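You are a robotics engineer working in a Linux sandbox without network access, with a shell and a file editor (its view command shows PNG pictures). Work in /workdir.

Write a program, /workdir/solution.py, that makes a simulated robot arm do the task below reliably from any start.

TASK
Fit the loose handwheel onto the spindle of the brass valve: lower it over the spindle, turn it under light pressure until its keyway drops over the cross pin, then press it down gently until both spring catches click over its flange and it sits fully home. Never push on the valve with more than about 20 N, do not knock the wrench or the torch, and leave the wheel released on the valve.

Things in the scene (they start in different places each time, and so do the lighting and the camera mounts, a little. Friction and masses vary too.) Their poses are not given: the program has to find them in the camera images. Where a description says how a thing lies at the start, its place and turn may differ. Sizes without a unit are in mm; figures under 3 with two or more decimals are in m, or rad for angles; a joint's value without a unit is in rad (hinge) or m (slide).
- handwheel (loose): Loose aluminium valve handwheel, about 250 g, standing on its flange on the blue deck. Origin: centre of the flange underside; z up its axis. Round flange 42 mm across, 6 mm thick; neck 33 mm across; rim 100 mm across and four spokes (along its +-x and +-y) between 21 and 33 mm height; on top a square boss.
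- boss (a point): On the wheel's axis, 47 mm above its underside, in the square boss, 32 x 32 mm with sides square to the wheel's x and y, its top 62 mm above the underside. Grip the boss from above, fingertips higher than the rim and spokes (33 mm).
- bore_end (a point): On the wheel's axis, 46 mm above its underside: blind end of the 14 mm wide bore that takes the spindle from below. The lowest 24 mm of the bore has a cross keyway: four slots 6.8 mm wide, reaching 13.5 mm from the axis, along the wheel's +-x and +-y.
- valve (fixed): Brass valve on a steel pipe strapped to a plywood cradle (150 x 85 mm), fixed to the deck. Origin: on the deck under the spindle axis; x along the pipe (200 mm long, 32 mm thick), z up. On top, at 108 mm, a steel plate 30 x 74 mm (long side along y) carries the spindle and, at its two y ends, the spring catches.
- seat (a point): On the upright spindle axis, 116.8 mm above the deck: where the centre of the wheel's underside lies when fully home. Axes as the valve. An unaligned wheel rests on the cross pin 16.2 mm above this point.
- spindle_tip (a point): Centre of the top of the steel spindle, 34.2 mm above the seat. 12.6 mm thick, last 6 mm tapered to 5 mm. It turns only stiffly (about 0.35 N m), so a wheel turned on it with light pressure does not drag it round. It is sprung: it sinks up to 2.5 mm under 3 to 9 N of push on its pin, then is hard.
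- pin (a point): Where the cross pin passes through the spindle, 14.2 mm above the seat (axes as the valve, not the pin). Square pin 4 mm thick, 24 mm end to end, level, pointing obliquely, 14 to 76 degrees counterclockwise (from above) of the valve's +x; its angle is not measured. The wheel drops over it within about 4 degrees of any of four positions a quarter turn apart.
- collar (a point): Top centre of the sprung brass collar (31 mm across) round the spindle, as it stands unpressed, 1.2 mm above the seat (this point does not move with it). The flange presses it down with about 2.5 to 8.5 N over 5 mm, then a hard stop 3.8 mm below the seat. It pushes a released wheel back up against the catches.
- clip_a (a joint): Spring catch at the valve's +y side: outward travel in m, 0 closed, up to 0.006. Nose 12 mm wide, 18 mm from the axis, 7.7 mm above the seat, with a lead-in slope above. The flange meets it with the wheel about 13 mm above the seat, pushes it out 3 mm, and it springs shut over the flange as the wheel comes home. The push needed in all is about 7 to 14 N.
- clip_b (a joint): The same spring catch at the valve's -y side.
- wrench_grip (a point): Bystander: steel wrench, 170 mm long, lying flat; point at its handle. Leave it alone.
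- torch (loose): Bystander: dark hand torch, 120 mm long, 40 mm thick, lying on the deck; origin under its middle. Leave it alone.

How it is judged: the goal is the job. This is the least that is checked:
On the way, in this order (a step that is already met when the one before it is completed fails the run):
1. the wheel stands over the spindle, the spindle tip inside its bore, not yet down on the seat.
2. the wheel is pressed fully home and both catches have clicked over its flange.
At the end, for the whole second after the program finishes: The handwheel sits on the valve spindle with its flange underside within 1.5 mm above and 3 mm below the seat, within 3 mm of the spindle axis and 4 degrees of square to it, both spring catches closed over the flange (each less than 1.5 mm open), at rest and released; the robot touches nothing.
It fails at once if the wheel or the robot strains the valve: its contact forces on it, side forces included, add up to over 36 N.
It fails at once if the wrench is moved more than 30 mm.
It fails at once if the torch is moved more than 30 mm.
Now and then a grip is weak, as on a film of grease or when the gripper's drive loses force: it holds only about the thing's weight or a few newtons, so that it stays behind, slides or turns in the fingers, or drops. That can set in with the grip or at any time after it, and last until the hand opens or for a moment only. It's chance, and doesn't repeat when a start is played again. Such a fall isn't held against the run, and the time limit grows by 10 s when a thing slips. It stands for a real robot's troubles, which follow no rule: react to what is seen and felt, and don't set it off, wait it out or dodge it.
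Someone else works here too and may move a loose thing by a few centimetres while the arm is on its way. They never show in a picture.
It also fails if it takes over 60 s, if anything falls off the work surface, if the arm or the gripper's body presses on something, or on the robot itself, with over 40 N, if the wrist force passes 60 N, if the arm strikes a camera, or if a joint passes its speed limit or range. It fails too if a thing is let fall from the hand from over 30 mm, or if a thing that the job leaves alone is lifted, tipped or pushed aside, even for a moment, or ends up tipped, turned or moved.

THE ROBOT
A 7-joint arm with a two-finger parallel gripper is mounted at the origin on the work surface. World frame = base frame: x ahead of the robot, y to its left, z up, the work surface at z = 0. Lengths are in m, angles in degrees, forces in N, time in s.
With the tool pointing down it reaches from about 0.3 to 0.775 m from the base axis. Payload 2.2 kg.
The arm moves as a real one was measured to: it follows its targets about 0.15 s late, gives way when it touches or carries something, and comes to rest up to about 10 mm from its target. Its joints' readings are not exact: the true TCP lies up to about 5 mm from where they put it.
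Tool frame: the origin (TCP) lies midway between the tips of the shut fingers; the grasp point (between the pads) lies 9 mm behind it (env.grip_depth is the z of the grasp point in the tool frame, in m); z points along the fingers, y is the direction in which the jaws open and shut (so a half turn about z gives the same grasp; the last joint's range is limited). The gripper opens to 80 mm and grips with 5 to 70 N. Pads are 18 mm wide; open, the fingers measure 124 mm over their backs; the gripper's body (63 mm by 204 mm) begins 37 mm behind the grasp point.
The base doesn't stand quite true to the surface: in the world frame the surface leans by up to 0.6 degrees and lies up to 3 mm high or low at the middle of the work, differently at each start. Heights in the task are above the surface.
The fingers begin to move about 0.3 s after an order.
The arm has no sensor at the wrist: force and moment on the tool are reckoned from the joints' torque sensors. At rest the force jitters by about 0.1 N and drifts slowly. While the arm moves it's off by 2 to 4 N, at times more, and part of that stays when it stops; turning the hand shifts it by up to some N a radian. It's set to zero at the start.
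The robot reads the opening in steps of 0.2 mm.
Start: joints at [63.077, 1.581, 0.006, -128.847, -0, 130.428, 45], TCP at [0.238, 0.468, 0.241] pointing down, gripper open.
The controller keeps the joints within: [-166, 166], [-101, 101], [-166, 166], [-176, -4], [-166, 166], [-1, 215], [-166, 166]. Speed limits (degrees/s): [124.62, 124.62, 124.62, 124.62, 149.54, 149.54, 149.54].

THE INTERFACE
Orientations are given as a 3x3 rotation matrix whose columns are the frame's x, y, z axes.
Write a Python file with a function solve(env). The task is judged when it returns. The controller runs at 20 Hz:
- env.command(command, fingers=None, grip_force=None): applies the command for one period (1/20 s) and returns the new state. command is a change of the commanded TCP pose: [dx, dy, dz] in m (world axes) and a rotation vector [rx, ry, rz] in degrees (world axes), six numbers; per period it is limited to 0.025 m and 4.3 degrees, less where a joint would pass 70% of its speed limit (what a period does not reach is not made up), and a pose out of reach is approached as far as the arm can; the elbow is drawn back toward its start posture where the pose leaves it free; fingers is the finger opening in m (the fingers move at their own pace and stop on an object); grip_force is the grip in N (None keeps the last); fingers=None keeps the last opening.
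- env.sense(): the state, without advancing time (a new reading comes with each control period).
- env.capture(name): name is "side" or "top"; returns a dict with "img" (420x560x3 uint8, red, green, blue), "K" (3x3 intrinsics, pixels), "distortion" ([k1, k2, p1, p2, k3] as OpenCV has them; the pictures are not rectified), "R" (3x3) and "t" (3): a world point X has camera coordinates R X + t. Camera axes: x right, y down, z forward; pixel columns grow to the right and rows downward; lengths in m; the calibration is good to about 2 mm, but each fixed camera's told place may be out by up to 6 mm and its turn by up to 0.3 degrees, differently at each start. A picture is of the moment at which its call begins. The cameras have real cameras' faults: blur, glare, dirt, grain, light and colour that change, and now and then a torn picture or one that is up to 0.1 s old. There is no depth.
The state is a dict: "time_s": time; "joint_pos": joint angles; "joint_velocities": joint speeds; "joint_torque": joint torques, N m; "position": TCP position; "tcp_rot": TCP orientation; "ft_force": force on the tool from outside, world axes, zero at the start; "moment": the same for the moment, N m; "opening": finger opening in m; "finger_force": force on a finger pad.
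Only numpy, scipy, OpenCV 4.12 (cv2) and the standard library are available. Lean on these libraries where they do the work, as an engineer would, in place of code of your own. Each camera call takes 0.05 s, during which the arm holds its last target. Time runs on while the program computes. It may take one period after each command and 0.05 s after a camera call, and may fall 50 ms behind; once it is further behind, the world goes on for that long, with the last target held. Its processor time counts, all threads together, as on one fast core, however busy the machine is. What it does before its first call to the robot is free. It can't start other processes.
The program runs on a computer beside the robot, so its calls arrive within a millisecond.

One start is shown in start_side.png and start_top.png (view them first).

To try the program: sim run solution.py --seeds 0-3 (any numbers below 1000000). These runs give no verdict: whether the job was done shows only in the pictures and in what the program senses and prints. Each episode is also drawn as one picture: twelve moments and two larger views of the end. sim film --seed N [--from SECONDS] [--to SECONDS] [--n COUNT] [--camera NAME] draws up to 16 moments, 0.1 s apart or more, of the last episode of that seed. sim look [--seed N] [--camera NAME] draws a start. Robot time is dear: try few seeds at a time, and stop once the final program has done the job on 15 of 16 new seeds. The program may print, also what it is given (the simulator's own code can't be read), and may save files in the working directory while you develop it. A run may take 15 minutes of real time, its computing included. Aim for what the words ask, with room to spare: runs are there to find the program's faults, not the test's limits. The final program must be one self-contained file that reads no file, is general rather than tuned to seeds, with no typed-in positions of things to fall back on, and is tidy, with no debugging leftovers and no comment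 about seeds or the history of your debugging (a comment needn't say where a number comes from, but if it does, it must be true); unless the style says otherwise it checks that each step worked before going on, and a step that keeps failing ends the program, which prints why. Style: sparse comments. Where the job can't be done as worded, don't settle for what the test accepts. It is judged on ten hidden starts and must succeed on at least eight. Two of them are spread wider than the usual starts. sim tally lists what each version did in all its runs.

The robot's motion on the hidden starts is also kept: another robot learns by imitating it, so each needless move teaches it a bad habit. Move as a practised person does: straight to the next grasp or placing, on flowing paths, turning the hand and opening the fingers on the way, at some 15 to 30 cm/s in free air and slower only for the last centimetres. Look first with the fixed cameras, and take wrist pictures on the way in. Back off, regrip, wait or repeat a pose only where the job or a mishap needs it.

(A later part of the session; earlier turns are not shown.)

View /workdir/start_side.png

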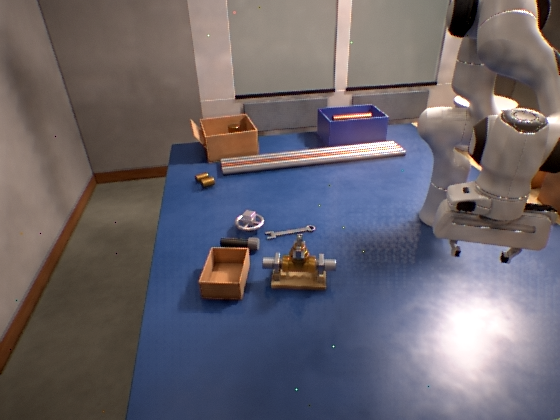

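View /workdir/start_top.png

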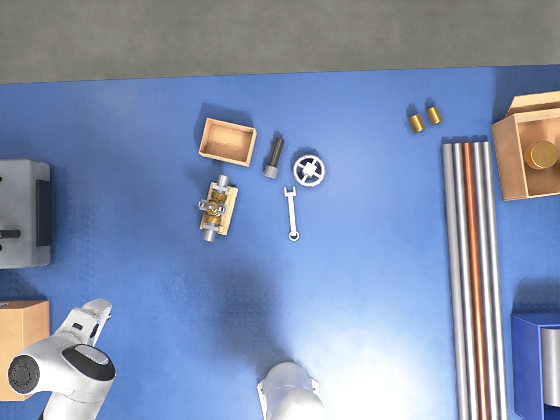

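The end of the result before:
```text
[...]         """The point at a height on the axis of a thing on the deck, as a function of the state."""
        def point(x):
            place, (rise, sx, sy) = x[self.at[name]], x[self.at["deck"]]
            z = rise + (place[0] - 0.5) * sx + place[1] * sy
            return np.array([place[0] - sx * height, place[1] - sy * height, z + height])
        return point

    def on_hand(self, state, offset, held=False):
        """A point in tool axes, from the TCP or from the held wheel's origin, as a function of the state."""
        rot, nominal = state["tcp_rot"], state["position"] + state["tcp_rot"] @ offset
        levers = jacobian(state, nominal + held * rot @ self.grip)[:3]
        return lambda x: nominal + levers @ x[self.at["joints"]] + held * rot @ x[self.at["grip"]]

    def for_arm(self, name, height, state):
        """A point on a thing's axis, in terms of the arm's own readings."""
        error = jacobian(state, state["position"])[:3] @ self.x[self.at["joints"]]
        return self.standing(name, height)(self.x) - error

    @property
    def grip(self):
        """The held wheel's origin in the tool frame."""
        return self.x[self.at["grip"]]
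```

```bash
cd /workdir && sim run solution.py --seeds 100-107 2>&1 | tail -80
```

```text
seed 100: ran (14.55 s, 0.35 s of it while the program computed)
  peaks (forces smoothed over 0.04 s; joint_speed as a share of its limit): {'wrist_N': 11.98, 'joint_speed': 0.44}
  printed:
    The wheel is home and released.
seed 101: ran (15.2 s, 0.35 s of it while the program computed)
  peaks (forces smoothed over 0.04 s; joint_speed as a share of its limit): {'wrist_N': 9.77, 'joint_speed': 0.33}
  printed:
    The wheel is home and released.
seed 102: ran (13.86 s, 0.41 s of it while the program computed)
  peaks (forces smoothed over 0.04 s; joint_speed as a share of its limit): {'wrist_N': 12.51, 'joint_speed': 0.59}; upsets: ['handwheel was moved 26 mm at 1.9 s']
  printed:
    The wheel is home and released.
seed 103: ran (15.38 s, 0.33 s of it while the program computed)
  peaks (forces smoothed over 0.04 s; joint_speed as a share of its limit): {'wrist_N': 11.41, 'joint_speed': 0.44}; upsets: ['handwheel was moved 18 mm at 3.1 s']
  printed:
    The wheel is home and released.
seed 104: ran (12.29 s, 0.29 s of it while the program computed)
  peaks (forces smoothed over 0.04 s; joint_speed as a share of its limit): {'wrist_N': 11.32, 'joint_speed': 0.35}
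  printed:
    The wheel is home and released.
seed 105: ran (14.12 s, 0.28 s of it while the program computed)
  peaks (forces smoothed over 0.04 s; joint_speed as a share of its limit): {'wrist_N': 12.46, 'joint_speed': 0.4}; upsets: ['handwheel was moved 29 mm at 2.2 s']
  printed:
    The wheel is home and released.
seed 106: ran (15.77 s, 0.27 s of it while the program computed)
  peaks (forces smoothed over 0.04 s; joint_speed as a share of its limit): {'wrist_N': 12.66, 'joint_speed': 0.34}
  printed:
    The wheel is home and released.
seed 107: ran (15.77 s, 0.28 s of it while the program computed)
  peaks (forces smoothed over 0.04 s; joint_speed as a share of its limit): {'wrist_N': 7.21, 'joint_speed': 0.35}
  printed:
    Trying again: the wheel slipped out of the hand
    The wheel is home and released.
seed 100 drawn, picture: /workdir/pics/film_98_100.png
seed 101 drawn, picture: /workdir/pics/film_98_101.png
seed 102 drawn, picture: /workdir/pics/film_98_102.png
seed 103 drawn, picture: /workdir/pics/film_98_103.png
seed 104 drawn, picture: /workdir/pics/film_98_104.png
seed 105 drawn, picture: /workdir/pics/film_98_105.png
seed 106 drawn, picture: /workdir/pics/film_98_106.png
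seed 107 drawn, picture: /workdir/pics/film_98_107.png
8 run
```

View /workdir/pics/film_98_107.png

View /workdir/pics/film_98_101.png

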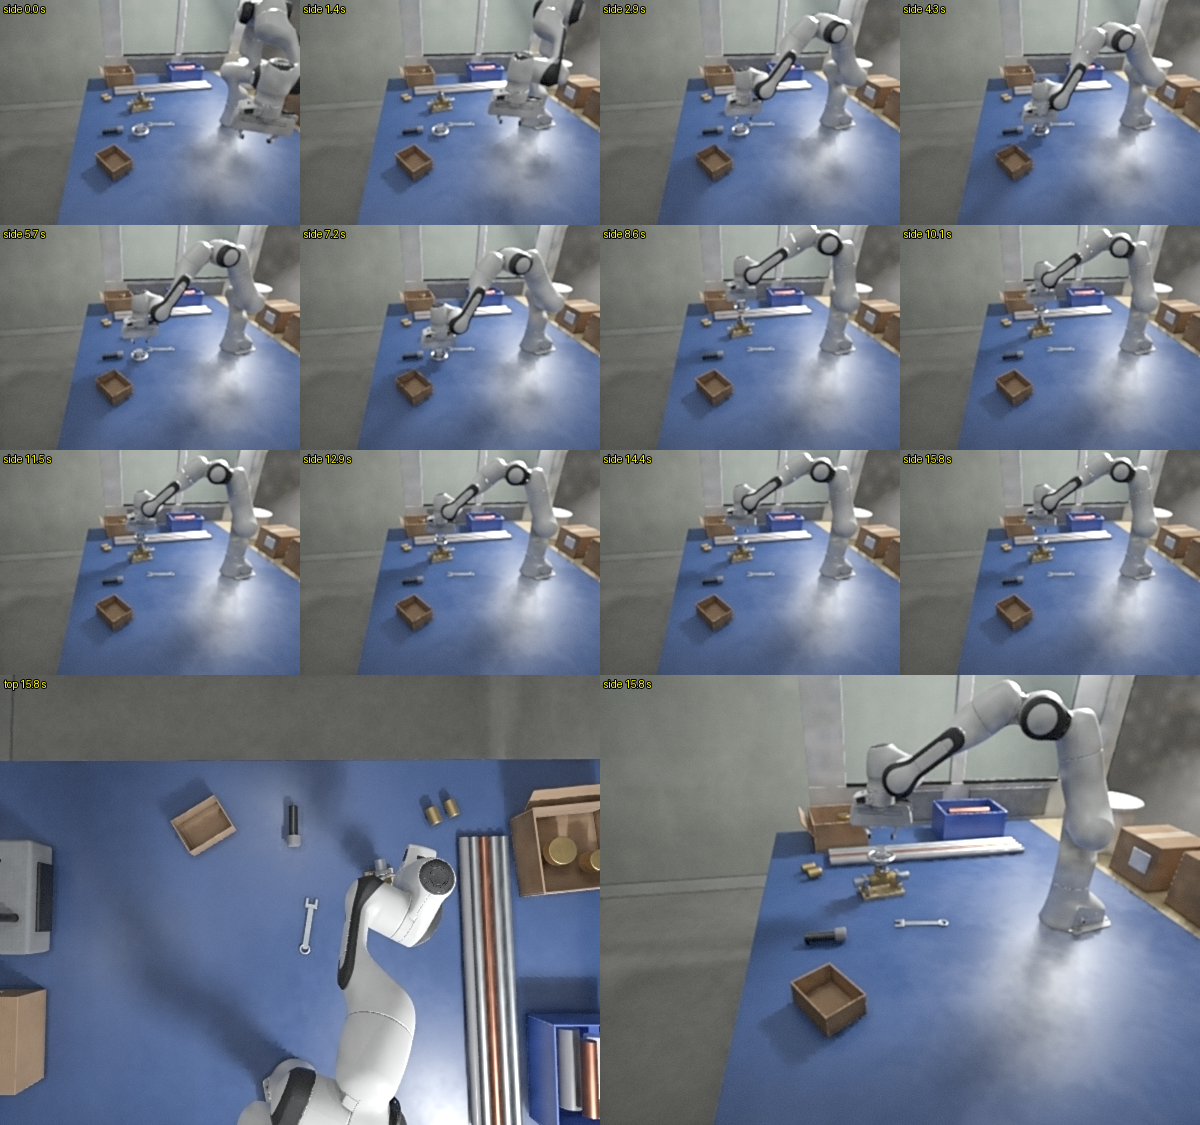

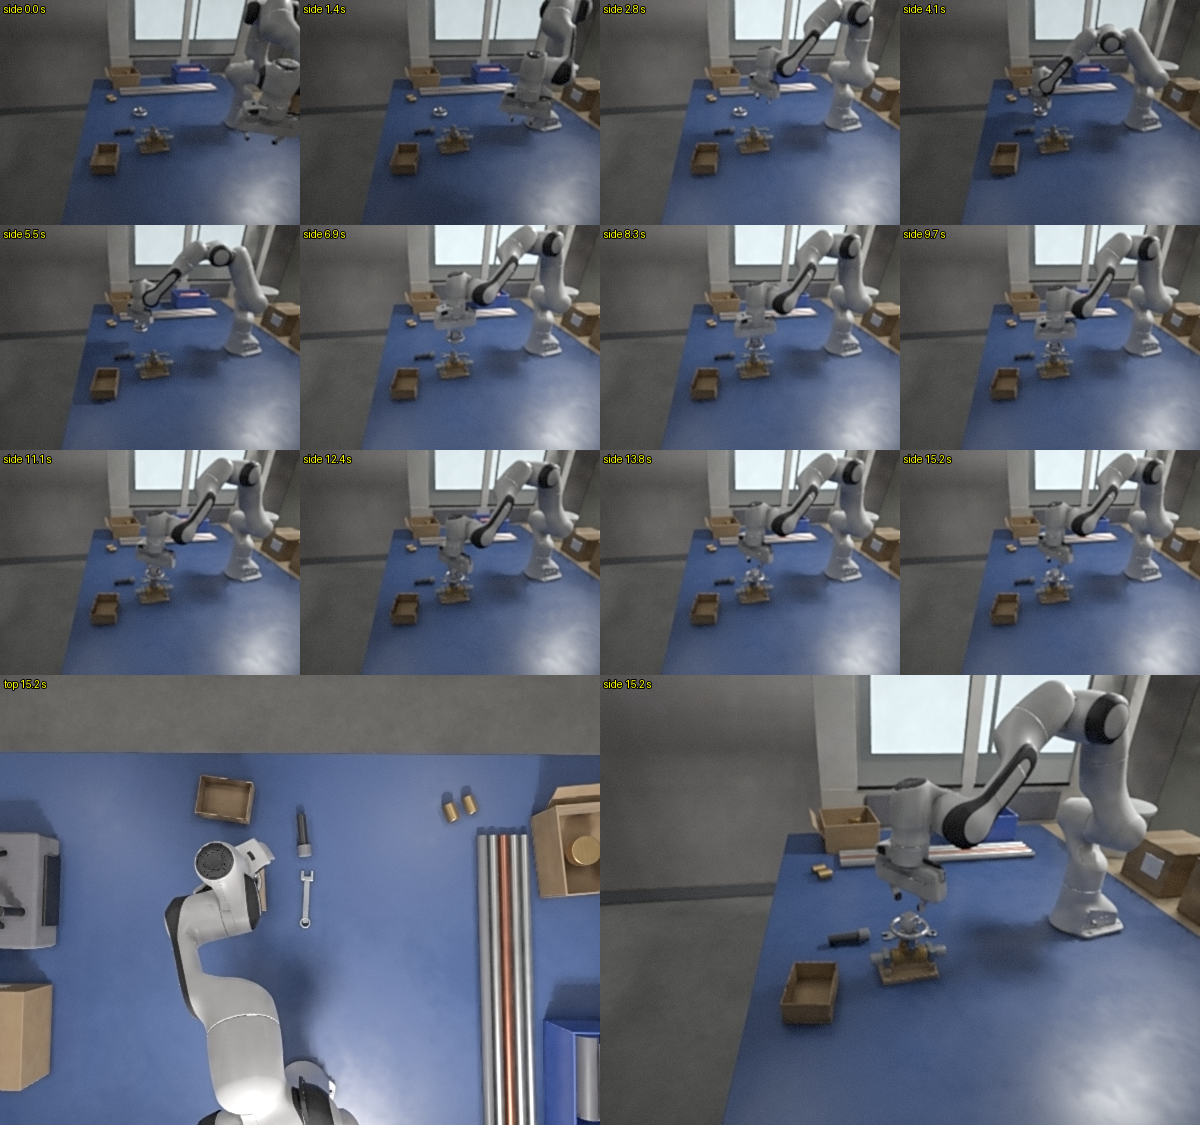

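```bash
cd /workdir && sim film --seed 107 --from 10.6 --to 15.6 --n 6 --camera side; sim run solution.py --seeds 108-115 2>&1 | tail -80
```

```text
picture: /workdir/pics/part_2_107.png
seed 108: ran (12.9 s, 0.5 s of it while the program computed)
  peaks (forces smoothed over 0.04 s; joint_speed as a share of its limit): {'wrist_N': 13.59, 'joint_speed': 0.34}; upsets: ['handwheel was moved 27 mm at 1.6 s']
  printed:
    The wheel is home and released.
seed 109: ran (12.24 s, 0.29 s of it while the program computed)
  peaks (forces smoothed over 0.04 s; joint_speed as a share of its limit): {'wrist_N': 11.2, 'joint_speed': 0.4}
  printed:
    The wheel is home and released.
seed 110: ran (14.29 s, 0.29 s of it while the program computed)
  peaks (forces smoothed over 0.04 s; joint_speed as a share of its limit): {'wrist_N': 12.53, 'joint_speed': 0.35}
  printed:
    The wheel is home and released.
seed 111: ran (13.98 s, 0.28 s of it while the program computed)
  peaks (forces smoothed over 0.04 s; joint_speed as a share of its limit): {'wrist_N': 12.42, 'joint_speed': 0.48}
  printed:
    The wheel is home and released.
seed 112: ran (12.27 s, 0.27 s of it while the program computed)
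  peaks (forces smoothed over 0.04 s; joint_speed as a share of its limit): {'wrist_N': 13.64, 'joint_speed': 0.37}
  printed:
    The wheel is home and released.
seed 113: ran (13.29 s, 0.29 s of it while the program computed)
  peaks (forces smoothed over 0.04 s; joint_speed as a share of its limit): {'wrist_N': 10.57, 'joint_speed': 0.38}
  printed:
    The wheel is home and released.
seed 114: ran (17.22 s, 0.38 s of it while the program computed)
  peaks (forces smoothed over 0.04 s; joint_speed as a share of its limit): {'wrist_N': 11.27, 'joint_speed': 0.35}
  printed:
    The wheel is home and released.
seed 115: ran (13.86 s, 0.31 s of it while the program computed)
  peaks (forces smoothed over 0.04 s; joint_speed as a share of its limit): {'wrist_N': 11.03, 'joint_speed': 0.49}
  printed:
    The wheel is home and released.
seed 108 drawn, picture: /workdir/pics/film_106_108.png
seed 109 drawn, picture: /workdir/pics/film_106_109.png
seed 110 drawn, picture: /workdir/pics/film_106_110.png
seed 111 drawn, picture: /workdir/pics/film_106_111.png
seed 112 drawn, picture: /workdir/pics/film_106_112.png
seed 113 drawn, picture: /workdir/pics/film_106_113.png
seed 114 drawn, picture: /workdir/pics/film_106_114.png
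seed 115 drawn, picture: /workdir/pics/film_106_115.png
8 run
```

View /workdir/pics/part_2_107.png

```bash
cd /workdir && python3 -c "
import cv2,glob,numpy as np
t=[]
for s in range(100,116):
    im=cv2.imread(glob.glob(f'pics/film_*_{s}.png')[0])[675:,600:]
    c=cv2.resize(im[140:330,200:390],None,fx=2,fy=2,interpolation=cv2.INTER_CUBIC)
    cv2.putText(c,str(s),(5,20),0,0.7,(0,255,255),2);t.append(c)
cv2.imwrite('data/ends.png',np.vstack([np.hstack(t[i:i+4]) for i in range(0,16,4)]))
"; sim tally | tail -30
```

View /workdir/data/ends.png

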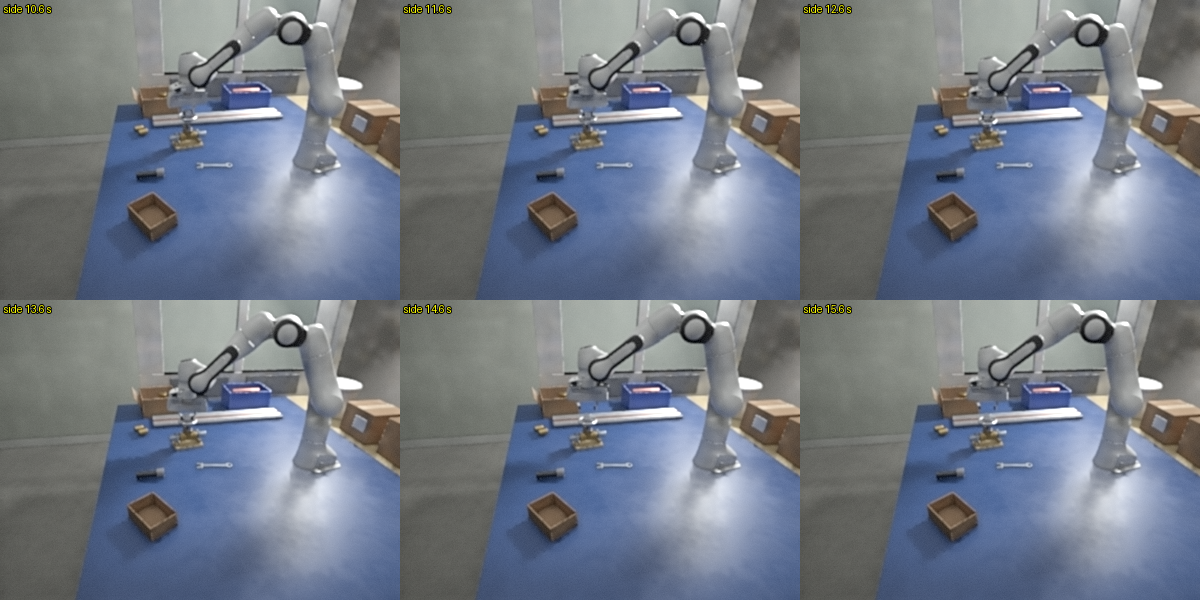

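```text
versions 1-58: 79 runs
version 59, data/dev_27.py: 1 runs, on seeds 27; peak wrist force 11 N, highest fall 0 mm, largest shift of a thing to be left alone 0 mm
version 60, data/dev_11.py: 1 runs, on seeds 11; peak wrist force 10 N, highest fall 147 mm, largest shift of a thing to be left alone 0 mm
version 61, data/dev_28.py: 1 runs, on seeds 28; peak wrist force 13 N, highest fall 0 mm, largest shift of a thing to be left alone 0 mm
version 62, data/dev_29.py: 1 runs, on seeds 29; peak wrist force 14 N, highest fall 0 mm, largest shift of a thing to be left alone 0 mm
version 63, data/dev_30.py: 1 runs, on seeds 30; peak wrist force 14 N, highest fall 0 mm, largest shift of a thing to be left alone 0 mm
version 64, data/dev_31.py: 1 runs, on seeds 31; peak wrist force 9 N, highest fall 0 mm, largest shift of a thing to be left alone 0 mm
version 65, data/dev_32.py: 1 runs, on seeds 32; peak wrist force 11 N, highest fall 0 mm, largest shift of a thing to be left alone 0 mm
version 66, data/dev_33.py: 1 runs, on seeds 33; peak wrist force 10 N, highest fall 0 mm, largest shift of a thing to be left alone 0 mm
version 67, data/dev_22.py: 1 runs, on seeds 22; peak wrist force 14 N, highest fall 0 mm, largest shift of a thing to be left alone 0 mm
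version 68, data/dev_27.py: 1 runs, on seeds 27; peak wrist force 13 N, highest fall 0 mm, largest shift of a thing to be left alone 0 mm
version 69, data/dev_26.py: 1 runs, on seeds 26; peak wrist force 12 N, highest fall 0 mm, largest shift of a thing to be left alone 0 mm
version 70, solution.py as it stands: 16 runs, on seeds 100-115; peak wrist force 14 N, highest fall 0 mm, largest shift of a thing to be left alone 0 mm
```

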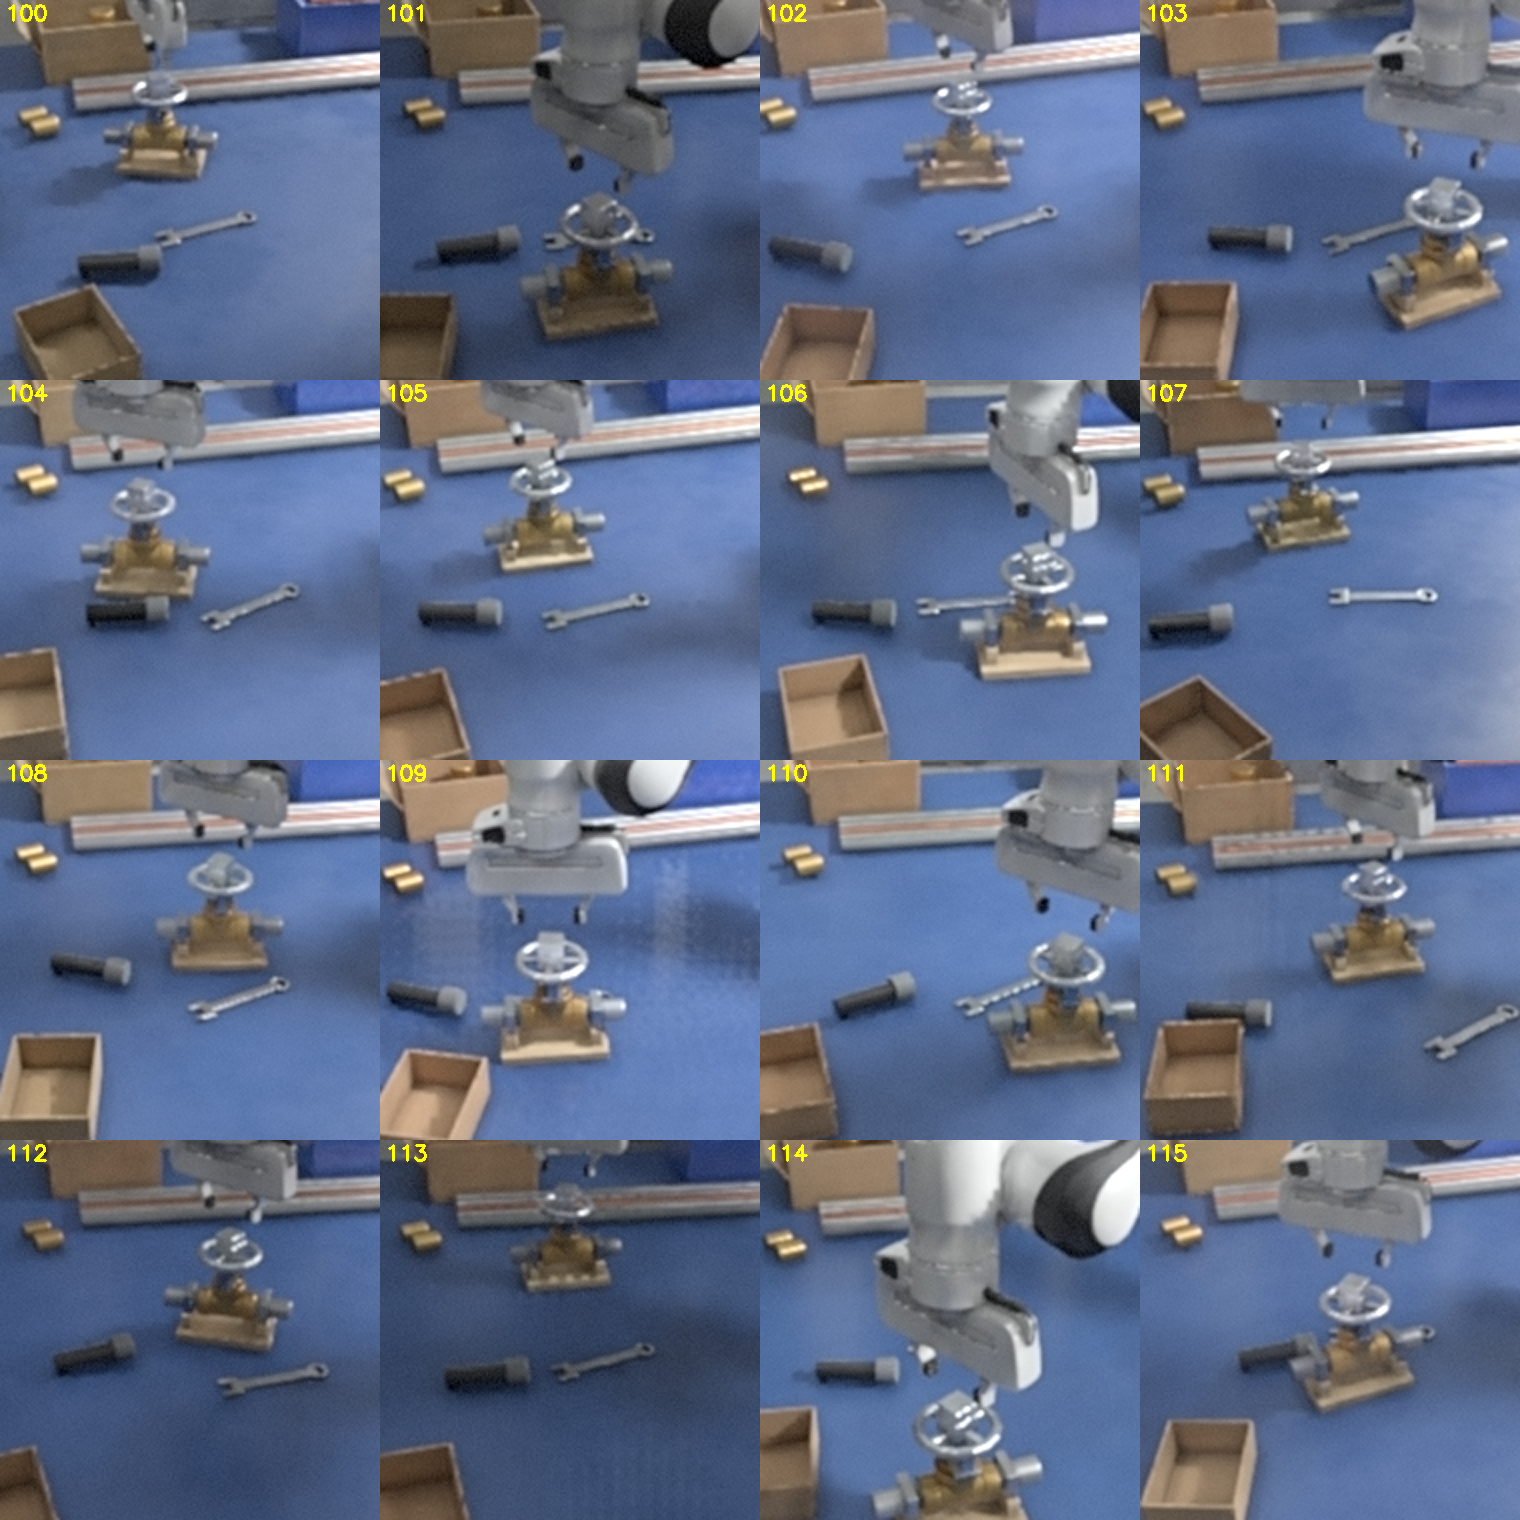

